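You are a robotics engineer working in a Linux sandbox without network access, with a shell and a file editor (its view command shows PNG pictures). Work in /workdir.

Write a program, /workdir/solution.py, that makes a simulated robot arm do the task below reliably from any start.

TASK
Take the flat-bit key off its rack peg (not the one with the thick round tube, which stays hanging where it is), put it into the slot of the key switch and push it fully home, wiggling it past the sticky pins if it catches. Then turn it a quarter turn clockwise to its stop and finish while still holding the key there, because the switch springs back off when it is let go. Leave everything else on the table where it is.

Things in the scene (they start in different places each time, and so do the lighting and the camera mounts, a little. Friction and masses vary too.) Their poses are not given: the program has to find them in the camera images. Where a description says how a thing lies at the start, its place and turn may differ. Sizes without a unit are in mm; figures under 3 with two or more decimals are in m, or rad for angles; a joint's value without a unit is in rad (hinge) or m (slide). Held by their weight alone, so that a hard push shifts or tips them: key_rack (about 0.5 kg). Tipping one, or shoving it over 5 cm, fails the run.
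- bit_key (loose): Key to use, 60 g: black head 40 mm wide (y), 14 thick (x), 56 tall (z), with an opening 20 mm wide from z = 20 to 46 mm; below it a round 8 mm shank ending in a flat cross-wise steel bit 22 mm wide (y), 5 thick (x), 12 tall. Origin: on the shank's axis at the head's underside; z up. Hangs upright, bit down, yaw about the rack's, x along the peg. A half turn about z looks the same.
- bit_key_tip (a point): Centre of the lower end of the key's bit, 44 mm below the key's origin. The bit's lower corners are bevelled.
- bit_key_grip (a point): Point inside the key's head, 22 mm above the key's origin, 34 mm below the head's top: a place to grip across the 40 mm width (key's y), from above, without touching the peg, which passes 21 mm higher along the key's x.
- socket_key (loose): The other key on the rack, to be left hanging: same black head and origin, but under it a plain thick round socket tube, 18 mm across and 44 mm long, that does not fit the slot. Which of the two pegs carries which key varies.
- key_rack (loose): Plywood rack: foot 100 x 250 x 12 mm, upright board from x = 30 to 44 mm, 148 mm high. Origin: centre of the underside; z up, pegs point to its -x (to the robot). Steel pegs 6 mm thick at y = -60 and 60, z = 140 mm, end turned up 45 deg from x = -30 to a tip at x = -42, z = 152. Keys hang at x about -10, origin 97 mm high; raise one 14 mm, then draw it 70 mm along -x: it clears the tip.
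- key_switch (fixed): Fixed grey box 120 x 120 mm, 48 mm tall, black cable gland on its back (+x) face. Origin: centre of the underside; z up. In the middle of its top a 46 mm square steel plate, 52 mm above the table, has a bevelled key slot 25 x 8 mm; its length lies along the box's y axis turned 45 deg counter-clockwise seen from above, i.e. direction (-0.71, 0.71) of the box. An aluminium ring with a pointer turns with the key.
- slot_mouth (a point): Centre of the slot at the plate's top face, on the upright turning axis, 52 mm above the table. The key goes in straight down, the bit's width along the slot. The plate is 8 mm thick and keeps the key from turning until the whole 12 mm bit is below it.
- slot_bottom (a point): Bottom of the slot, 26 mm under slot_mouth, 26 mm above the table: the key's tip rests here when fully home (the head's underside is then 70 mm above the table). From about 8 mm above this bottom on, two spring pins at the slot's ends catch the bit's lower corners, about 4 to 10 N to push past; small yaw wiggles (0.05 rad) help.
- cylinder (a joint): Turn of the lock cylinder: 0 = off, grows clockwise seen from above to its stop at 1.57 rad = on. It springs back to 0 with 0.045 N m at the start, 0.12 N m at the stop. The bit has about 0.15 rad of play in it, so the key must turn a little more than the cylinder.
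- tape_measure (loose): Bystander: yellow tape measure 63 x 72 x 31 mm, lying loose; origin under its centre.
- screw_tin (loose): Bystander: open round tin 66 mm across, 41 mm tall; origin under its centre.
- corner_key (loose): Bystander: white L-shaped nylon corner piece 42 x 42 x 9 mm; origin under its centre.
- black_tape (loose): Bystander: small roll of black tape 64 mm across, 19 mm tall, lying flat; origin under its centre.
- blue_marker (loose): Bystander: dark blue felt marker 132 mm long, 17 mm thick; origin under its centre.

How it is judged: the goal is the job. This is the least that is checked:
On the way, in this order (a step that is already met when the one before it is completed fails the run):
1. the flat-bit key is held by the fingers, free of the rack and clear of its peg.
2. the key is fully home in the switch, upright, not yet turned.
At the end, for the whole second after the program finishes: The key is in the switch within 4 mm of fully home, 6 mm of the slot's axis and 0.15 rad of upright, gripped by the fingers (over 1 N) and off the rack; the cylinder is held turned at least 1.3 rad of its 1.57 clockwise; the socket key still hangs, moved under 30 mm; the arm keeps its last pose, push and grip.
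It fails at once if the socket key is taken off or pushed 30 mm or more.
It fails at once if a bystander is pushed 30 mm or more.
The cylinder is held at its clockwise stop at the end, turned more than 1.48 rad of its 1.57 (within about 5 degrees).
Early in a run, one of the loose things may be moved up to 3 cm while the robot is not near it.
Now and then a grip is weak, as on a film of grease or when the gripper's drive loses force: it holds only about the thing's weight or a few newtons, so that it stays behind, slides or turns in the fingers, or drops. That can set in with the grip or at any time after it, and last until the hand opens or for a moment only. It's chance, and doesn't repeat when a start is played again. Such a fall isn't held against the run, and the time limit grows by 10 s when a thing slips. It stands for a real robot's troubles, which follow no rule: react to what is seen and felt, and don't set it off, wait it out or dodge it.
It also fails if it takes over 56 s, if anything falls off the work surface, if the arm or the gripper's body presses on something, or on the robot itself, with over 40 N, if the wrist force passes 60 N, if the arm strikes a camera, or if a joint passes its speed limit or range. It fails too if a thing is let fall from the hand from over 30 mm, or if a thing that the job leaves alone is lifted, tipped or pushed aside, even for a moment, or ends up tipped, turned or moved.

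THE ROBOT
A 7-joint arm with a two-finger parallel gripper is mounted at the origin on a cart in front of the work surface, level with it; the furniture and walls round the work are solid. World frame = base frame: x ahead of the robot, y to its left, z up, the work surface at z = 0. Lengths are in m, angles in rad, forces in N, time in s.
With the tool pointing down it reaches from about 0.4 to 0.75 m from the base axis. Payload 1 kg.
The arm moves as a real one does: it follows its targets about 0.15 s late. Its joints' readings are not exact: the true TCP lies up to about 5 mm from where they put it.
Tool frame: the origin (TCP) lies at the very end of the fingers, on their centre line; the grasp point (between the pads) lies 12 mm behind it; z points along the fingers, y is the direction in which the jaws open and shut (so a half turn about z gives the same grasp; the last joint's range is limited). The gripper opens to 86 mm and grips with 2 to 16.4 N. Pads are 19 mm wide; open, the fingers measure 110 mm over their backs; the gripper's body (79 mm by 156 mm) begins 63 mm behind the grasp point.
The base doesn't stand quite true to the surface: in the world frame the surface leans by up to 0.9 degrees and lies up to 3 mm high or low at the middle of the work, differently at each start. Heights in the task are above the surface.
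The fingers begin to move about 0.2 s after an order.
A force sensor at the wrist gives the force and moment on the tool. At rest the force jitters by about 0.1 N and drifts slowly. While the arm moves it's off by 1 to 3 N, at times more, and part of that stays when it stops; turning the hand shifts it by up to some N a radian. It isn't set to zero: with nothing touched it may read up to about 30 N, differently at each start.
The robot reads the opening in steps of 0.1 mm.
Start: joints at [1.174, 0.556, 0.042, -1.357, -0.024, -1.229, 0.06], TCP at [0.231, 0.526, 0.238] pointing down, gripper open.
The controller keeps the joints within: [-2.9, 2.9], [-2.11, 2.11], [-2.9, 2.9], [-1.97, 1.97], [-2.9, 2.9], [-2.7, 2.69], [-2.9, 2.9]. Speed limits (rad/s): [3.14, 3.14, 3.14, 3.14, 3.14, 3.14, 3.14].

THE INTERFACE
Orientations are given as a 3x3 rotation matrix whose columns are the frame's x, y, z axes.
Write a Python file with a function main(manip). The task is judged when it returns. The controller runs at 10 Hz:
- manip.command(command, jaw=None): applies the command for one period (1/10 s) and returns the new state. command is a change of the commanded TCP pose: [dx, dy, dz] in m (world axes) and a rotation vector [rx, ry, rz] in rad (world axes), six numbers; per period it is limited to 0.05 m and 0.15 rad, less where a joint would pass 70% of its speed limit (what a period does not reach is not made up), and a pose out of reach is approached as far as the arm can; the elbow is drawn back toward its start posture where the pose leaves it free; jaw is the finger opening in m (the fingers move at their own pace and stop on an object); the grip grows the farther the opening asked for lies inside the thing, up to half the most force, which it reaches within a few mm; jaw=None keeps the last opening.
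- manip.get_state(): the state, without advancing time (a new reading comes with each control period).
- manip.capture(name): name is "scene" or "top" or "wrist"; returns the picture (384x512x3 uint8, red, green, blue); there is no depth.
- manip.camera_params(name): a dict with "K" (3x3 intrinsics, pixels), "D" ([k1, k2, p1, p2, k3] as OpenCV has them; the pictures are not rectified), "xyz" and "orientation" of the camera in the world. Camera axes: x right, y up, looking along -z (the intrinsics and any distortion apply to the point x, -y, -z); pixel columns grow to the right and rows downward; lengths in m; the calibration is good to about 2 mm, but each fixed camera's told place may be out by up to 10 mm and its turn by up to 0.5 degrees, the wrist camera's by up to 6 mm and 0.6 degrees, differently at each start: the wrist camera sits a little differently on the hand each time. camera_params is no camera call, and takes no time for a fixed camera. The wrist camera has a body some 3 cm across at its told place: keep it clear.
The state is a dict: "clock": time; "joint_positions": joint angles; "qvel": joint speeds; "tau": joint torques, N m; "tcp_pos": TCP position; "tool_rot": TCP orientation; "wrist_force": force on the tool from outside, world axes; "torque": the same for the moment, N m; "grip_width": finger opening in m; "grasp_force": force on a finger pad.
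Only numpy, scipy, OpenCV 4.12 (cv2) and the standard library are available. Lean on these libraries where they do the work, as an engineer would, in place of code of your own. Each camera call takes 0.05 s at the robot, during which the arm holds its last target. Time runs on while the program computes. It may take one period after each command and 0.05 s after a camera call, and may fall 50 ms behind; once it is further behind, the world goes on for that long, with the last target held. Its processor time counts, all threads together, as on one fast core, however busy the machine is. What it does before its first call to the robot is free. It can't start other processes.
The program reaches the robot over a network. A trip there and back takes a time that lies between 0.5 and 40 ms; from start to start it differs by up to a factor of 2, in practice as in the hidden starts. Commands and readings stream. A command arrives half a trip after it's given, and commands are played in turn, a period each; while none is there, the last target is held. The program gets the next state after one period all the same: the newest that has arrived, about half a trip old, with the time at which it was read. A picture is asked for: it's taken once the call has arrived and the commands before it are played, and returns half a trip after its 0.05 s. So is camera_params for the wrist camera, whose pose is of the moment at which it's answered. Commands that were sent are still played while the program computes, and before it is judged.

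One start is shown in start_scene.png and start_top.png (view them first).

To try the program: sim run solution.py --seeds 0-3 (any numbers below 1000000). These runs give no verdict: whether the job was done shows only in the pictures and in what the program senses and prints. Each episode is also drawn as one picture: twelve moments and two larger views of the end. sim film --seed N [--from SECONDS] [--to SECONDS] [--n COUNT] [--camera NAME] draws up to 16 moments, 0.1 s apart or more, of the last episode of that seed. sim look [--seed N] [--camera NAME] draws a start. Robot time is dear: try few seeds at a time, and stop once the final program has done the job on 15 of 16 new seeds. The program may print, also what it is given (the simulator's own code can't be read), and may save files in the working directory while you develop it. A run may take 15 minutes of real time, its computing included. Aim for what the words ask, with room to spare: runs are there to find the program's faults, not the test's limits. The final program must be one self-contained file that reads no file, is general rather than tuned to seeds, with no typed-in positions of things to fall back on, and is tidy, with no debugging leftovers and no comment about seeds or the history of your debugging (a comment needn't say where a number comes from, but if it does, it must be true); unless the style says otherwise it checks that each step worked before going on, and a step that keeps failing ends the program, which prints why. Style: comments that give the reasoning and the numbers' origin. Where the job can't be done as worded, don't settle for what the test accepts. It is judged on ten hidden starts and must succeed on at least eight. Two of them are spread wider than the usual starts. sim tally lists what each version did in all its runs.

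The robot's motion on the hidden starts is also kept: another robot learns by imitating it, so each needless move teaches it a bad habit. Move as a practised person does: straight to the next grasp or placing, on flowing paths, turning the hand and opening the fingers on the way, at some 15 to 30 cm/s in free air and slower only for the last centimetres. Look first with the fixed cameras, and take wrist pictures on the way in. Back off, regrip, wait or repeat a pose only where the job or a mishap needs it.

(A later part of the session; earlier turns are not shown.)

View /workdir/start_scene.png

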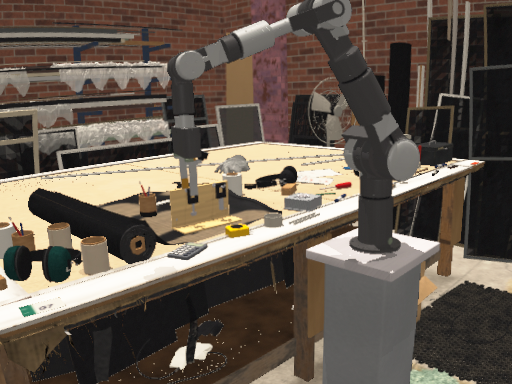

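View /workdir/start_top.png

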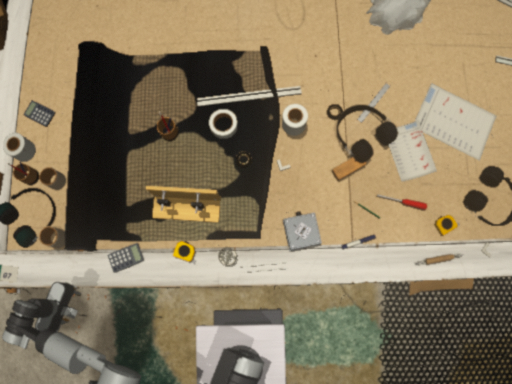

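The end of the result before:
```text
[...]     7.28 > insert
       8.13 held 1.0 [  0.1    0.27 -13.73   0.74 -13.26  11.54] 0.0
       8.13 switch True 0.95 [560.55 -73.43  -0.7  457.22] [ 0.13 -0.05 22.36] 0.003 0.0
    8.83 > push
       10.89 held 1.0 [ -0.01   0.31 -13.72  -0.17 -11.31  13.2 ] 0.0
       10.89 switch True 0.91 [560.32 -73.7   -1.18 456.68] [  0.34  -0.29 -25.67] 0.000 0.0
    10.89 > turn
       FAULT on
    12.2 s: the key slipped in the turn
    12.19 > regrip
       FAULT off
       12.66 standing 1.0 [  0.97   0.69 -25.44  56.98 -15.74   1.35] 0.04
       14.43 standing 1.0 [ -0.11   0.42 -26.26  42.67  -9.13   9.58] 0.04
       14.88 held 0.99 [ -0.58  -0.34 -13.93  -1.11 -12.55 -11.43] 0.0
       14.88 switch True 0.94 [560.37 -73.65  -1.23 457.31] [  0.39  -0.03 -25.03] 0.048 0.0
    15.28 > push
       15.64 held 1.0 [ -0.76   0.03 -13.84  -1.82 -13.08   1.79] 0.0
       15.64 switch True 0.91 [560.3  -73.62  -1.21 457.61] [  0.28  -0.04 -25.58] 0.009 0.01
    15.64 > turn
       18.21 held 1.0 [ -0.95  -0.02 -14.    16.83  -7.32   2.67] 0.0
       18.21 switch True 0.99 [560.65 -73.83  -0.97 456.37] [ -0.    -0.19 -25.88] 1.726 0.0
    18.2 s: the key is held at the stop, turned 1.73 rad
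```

```bash
cd /workdir && awk 'length>120{print FILENAME": "FNR": "length}' solution.py; python -m pyflakes solution.py 2>&1 | head; grep -n -i 'seed\|debug\|todo' solution.py; sim --help | head -30; sim run solution.py --seeds 100-103
```

```text
usage: sim [-h] {run,look,film,tally} ...

positional arguments:
  {run,look,film,tally}

options:
  -h, --help            show this help message and exit
seed 100: ran (15.83 s, 0.11 s of it while the program computed)
  peaks (forces smoothed over 0.04 s; joint_speed as a share of its limit): {'wrist_N': 13.12, 'joint_speed': 0.33}
  printed:
    14.5 s: the key is held at the stop, turned 1.72 rad
seed 101: ran (15.9 s, 0.12 s of it while the program computed)
  peaks (forces smoothed over 0.04 s; joint_speed as a share of its limit): {'wrist_N': 11.37, 'joint_speed': 0.35}
  printed:
    14.6 s: the key is held at the stop, turned 1.72 rad
seed 102: ran (14.62 s, 0.19 s of it while the program computed)
  peaks (forces smoothed over 0.04 s; joint_speed as a share of its limit): {'wrist_N': 14.93, 'joint_speed': 0.42}
  printed:
    13.3 s: the key is held at the stop, turned 1.72 rad
seed 103: ran (15.5 s, 0.18 s of it while the program computed)
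  peaks (forces smoothed over 0.04 s; joint_speed as a share of its limit): {'wrist_N': 12.71, 'joint_speed': 0.34}
  printed:
    14.2 s: the key is held at the stop, turned 1.72 rad
seed 100 drawn, picture: /workdir/pics/film_51_100.png
seed 101 drawn, picture: /workdir/pics/film_51_101.png
seed 102 drawn, picture: /workdir/pics/film_51_102.png
seed 103 drawn, picture: /workdir/pics/film_51_103.png
4 run
```

View /workdir/pics/film_51_100.png

```bash
cd /workdir && sim run solution.py --seeds 104-109
```

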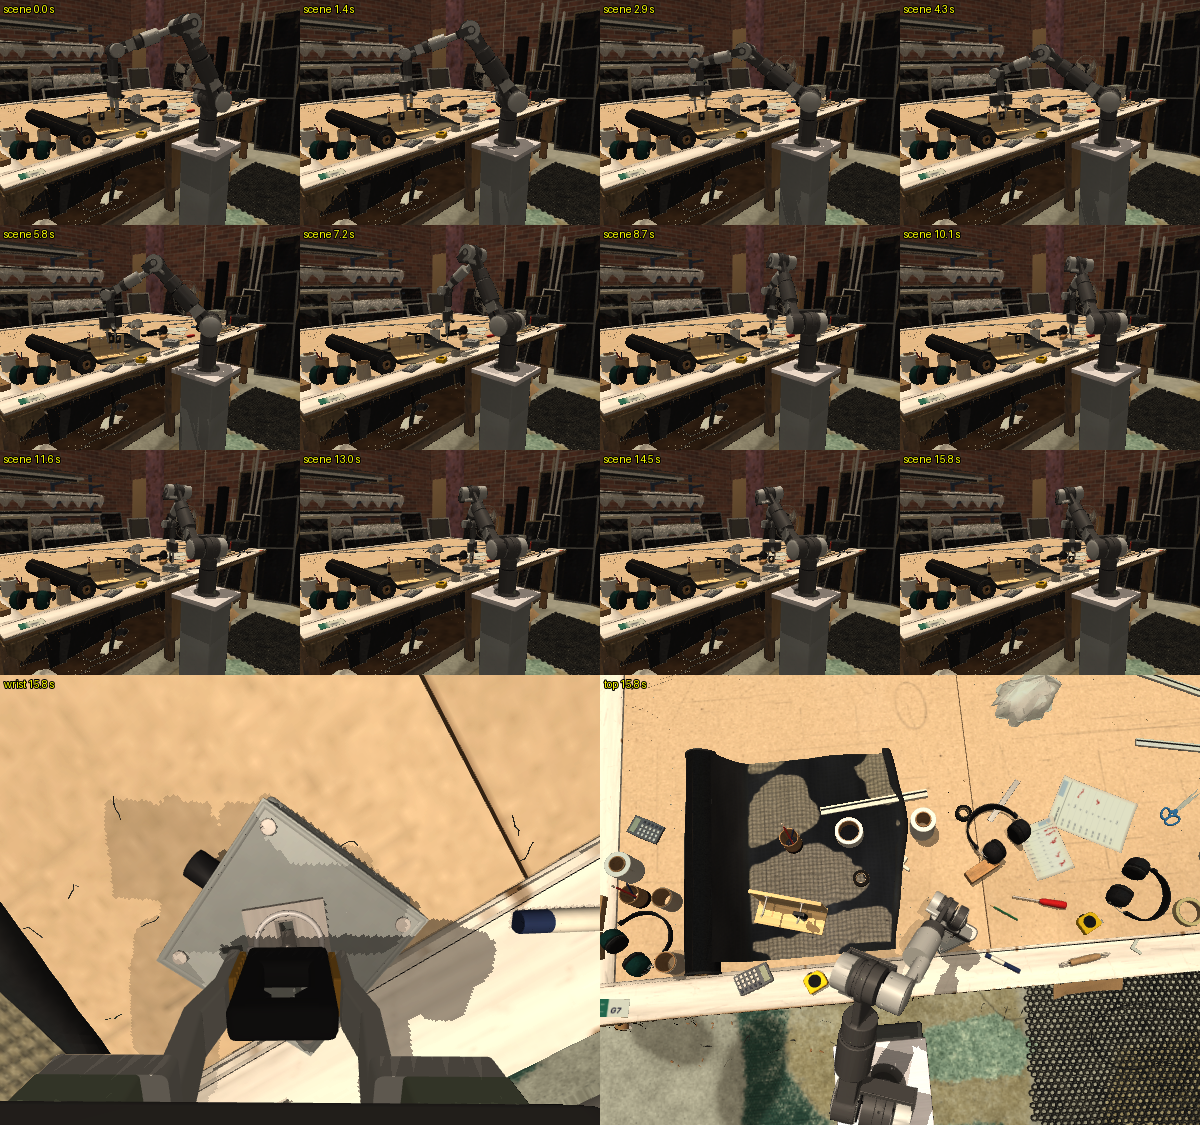

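```text
seed 104: ran (15.78 s, 0.13 s of it while the program computed)
  peaks (forces smoothed over 0.04 s; joint_speed as a share of its limit): {'wrist_N': 14.13, 'joint_speed': 0.32}
  printed:
    14.5 s: the key is held at the stop, turned 1.72 rad
seed 105: ran (15.66 s, 0.12 s of it while the program computed)
  peaks (forces smoothed over 0.04 s; joint_speed as a share of its limit): {'wrist_N': 13.06, 'joint_speed': 0.33}
  printed:
    14.3 s: the key is held at the stop, turned 1.72 rad
seed 106: ran (15.97 s, 0.12 s of it while the program computed)
  peaks (forces smoothed over 0.04 s; joint_speed as a share of its limit): {'wrist_N': 11.63, 'joint_speed': 0.34}
  printed:
    14.7 s: the key is held at the stop, turned 1.73 rad
seed 107: ran (14.5 s, 0.12 s of it while the program computed)
  peaks (forces smoothed over 0.04 s; joint_speed as a share of its limit): {'wrist_N': 12.93, 'joint_speed': 0.33}
  printed:
    13.2 s: the key is held at the stop, turned 1.72 rad
seed 108: ran (14.32 s, 0.16 s of it while the program computed)
  peaks (forces smoothed over 0.04 s; joint_speed as a share of its limit): {'wrist_N': 12.95, 'joint_speed': 0.37}
  printed:
    13.0 s: the key is held at the stop, turned 1.73 rad
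seed 109: ran (15.54 s, 0.17 s of it while the program computed)
  peaks (forces smoothed over 0.04 s; joint_speed as a share of its limit): {'wrist_N': 10.9, 'joint_speed': 0.32}
  printed:
    14.2 s: the key is held at the stop, turned 1.72 rad
seed 104 drawn, picture: /workdir/pics/film_57_104.png
seed 105 drawn, picture: /workdir/pics/film_57_105.png
seed 106 drawn, picture: /workdir/pics/film_57_106.png
seed 107 drawn, picture: /workdir/pics/film_57_107.png
seed 108 drawn, picture: /workdir/pics/film_57_108.png
seed 109 drawn, picture: /workdir/pics/film_57_109.png
6 run
```

```bash
cd /workdir && sim run solution.py --seeds 110-115; sim tally | tail -8
```

```text
seed 110: ran (15.27 s, 0.12 s of it while the program computed)
  peaks (forces smoothed over 0.04 s; joint_speed as a share of its limit): {'wrist_N': 12.59, 'joint_speed': 0.34}
  printed:
    14.0 s: the key is held at the stop, turned 1.73 rad
seed 111: ran (15.33 s, 0.18 s of it while the program computed)
  peaks (forces smoothed over 0.04 s; joint_speed as a share of its limit): {'wrist_N': 14.87, 'joint_speed': 0.31}
  printed:
    14.0 s: the key is held at the stop, turned 1.72 rad
seed 112: ran (16.15 s, 0.18 s of it while the program computed)
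  peaks (forces smoothed over 0.04 s; joint_speed as a share of its limit): {'wrist_N': 13.61, 'joint_speed': 0.34}
  printed:
    3.1 s: the bit key is not where it seemed
    14.8 s: the key is held at the stop, turned 1.72 rad
seed 113: ran (15.37 s, 0.18 s of it while the program computed)
  peaks (forces smoothed over 0.04 s; joint_speed as a share of its limit): {'wrist_N': 11.67, 'joint_speed': 0.32}
  printed:
    14.1 s: the key is held at the stop, turned 1.72 rad
seed 114: ran (15.26 s, 0.12 s of it while the program computed)
  peaks (forces smoothed over 0.04 s; joint_speed as a share of its limit): {'wrist_N': 14.43, 'joint_speed': 0.32}
  printed:
    13.9 s: the key is held at the stop, turned 1.73 rad
seed 115: ran (14.43 s, 0.1 s of it while the program computed)
  peaks (forces smoothed over 0.04 s; joint_speed as a share of its limit): {'wrist_N': 13.15, 'joint_speed': 0.34}
  printed:
    13.1 s: the key is held at the stop, turned 1.72 rad
seed 110 drawn, picture: /workdir/pics/film_63_110.png
seed 111 drawn, picture: /workdir/pics/film_63_111.png
seed 112 drawn, picture: /workdir/pics/film_63_112.png
seed 113 drawn, picture: /workdir/pics/film_63_113.png
seed 114 drawn, picture: /workdir/pics/film_63_114.png
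seed 115 drawn, picture: /workdir/pics/film_63_115.png
6 run
version 15, dev/prog.py: 1 runs, on seeds 19; peak wrist force 16 N, highest fall 62 mm, largest shift of a thing to be left alone 7 mm
version 16, dev/prog.py: 1 runs, on seeds 20; peak wrist force 14 N, highest fall 64 mm, largest shift of a thing to be left alone 0 mm
version 17, dev/prog.py: 1 runs, on seeds 21; peak wrist force 4 N, highest fall 43 mm, largest shift of a thing to be left alone 0 mm
version 18, dev/prog.py: 1 runs, on seeds 22; peak wrist force 13 N, highest fall 0 mm, largest shift of a thing to be left alone 0 mm
version 19, dev/prog.py: 1 runs, on seeds 23; peak wrist force 19 N, highest fall 0 mm, largest shift of a thing to be left alone 0 mm
version 20, dev/prog.py: 1 runs, on seeds 19; peak wrist force 14 N, highest fall 69 mm, largest shift of a thing to be left alone 0 mm
version 21, dev/prog.py: 1 runs, on seeds 24; peak wrist force 14 N, highest fall 0 mm, largest shift of a thing to be left alone 0 mm
version 22, solution.py as it stands: 16 runs, on seeds 100-115; peak wrist force 15 N, highest fall 0 mm, largest shift of a thing to be left alone 0 mm
```

```bash
cd /workdir && python - <<'E'
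import cv2,glob,numpy as np
T=[]
for s in range(100,116):
    im=cv2.imread(sorted(glob.glob('pics/film_*_%d.png'%s))[-1])
    t=np.hstack([im[775:1065,150:420],im[800:1090,690:960]]); cv2.putText(t,str(s),(5,22),0,.8,(0,255,255),2); T.append(t)
cv2.imwrite('dev/m.png',np.vstack([np.hstack(T[i:i+4]) for i in range(0,16,4)]))
E
sim film --seed 112 --from 0 --to 4.5 --n 12 --camera top
```

View /workdir/dev/m.png

```text
picture: /workdir/pics/part_3_112.png
```

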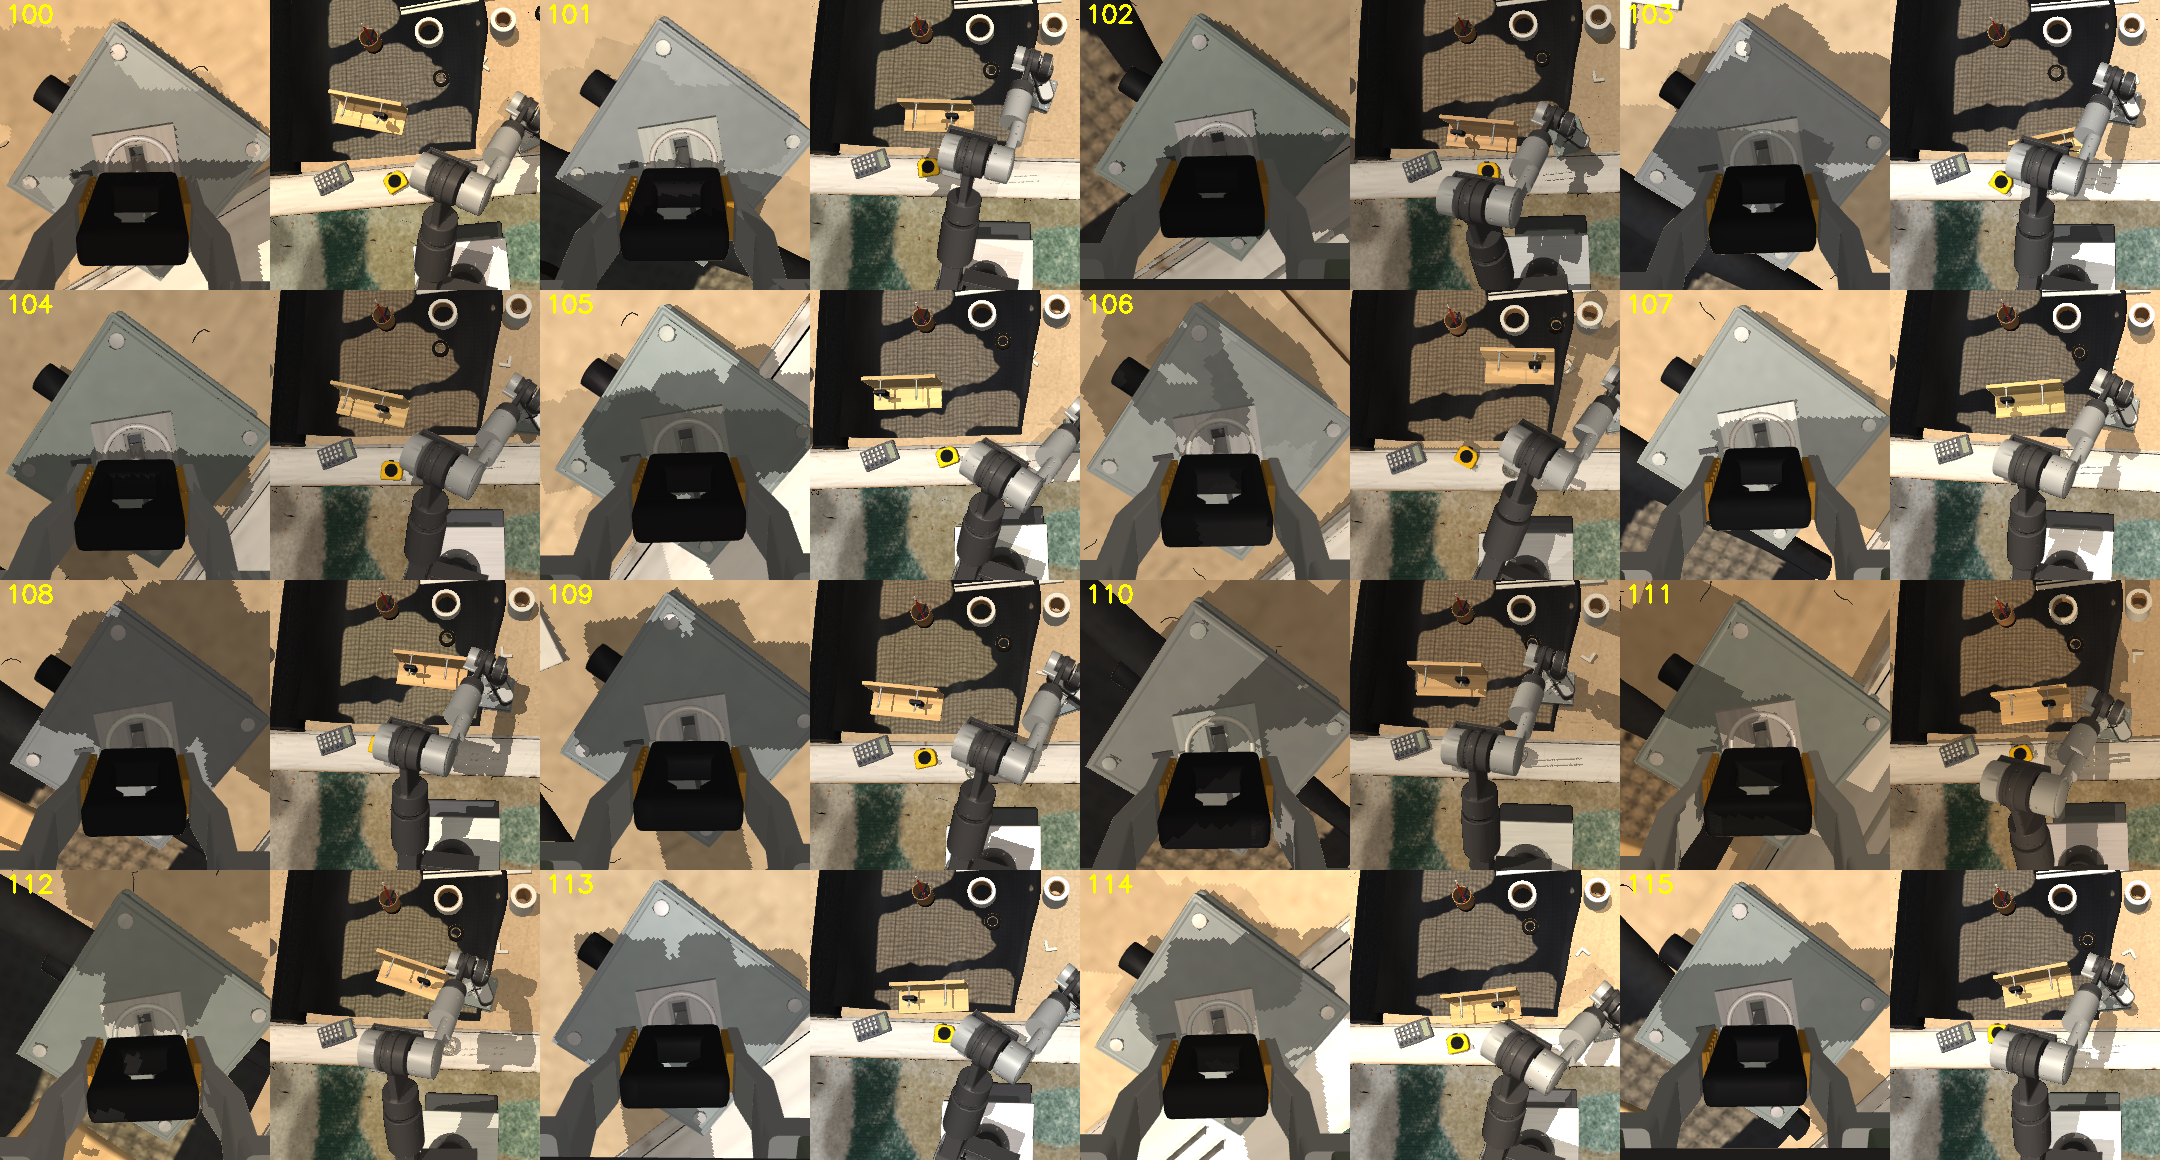

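View /workdir/pics/part_3_112.png

```bash
cd /workdir && sim tally | head -4; grep -n 'open(\|^import\|^from' solution.py; wc -l solution.py
```

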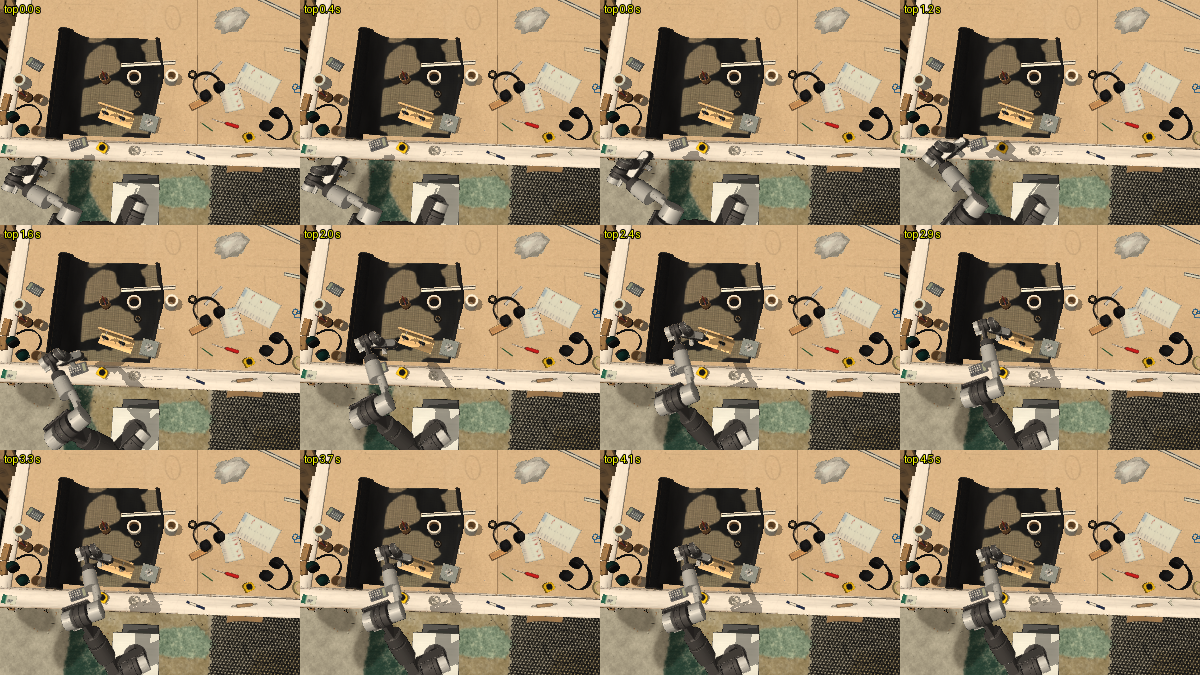

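```text
versions 1-10: 36 runs
version 11, dev/prog.py: 1 runs, on seeds 17; peak wrist force 12 N, highest fall 0 mm, largest shift of a thing to be left alone 0 mm
version 12, dev/prog.py: 1 runs, on seeds 18; peak wrist force 4 N, highest fall 68 mm, largest shift of a thing to be left alone 0 mm
version 13, dev/prog.py: 1 runs, on seeds 18; peak wrist force 15 N, highest fall 79 mm, largest shift of a thing to be left alone 0 mm
12:from collections import Counter, deque
14:import cv2
15:import numpy as np
16:from scipy.spatial.transform import Rotation
1204 solution.py
```

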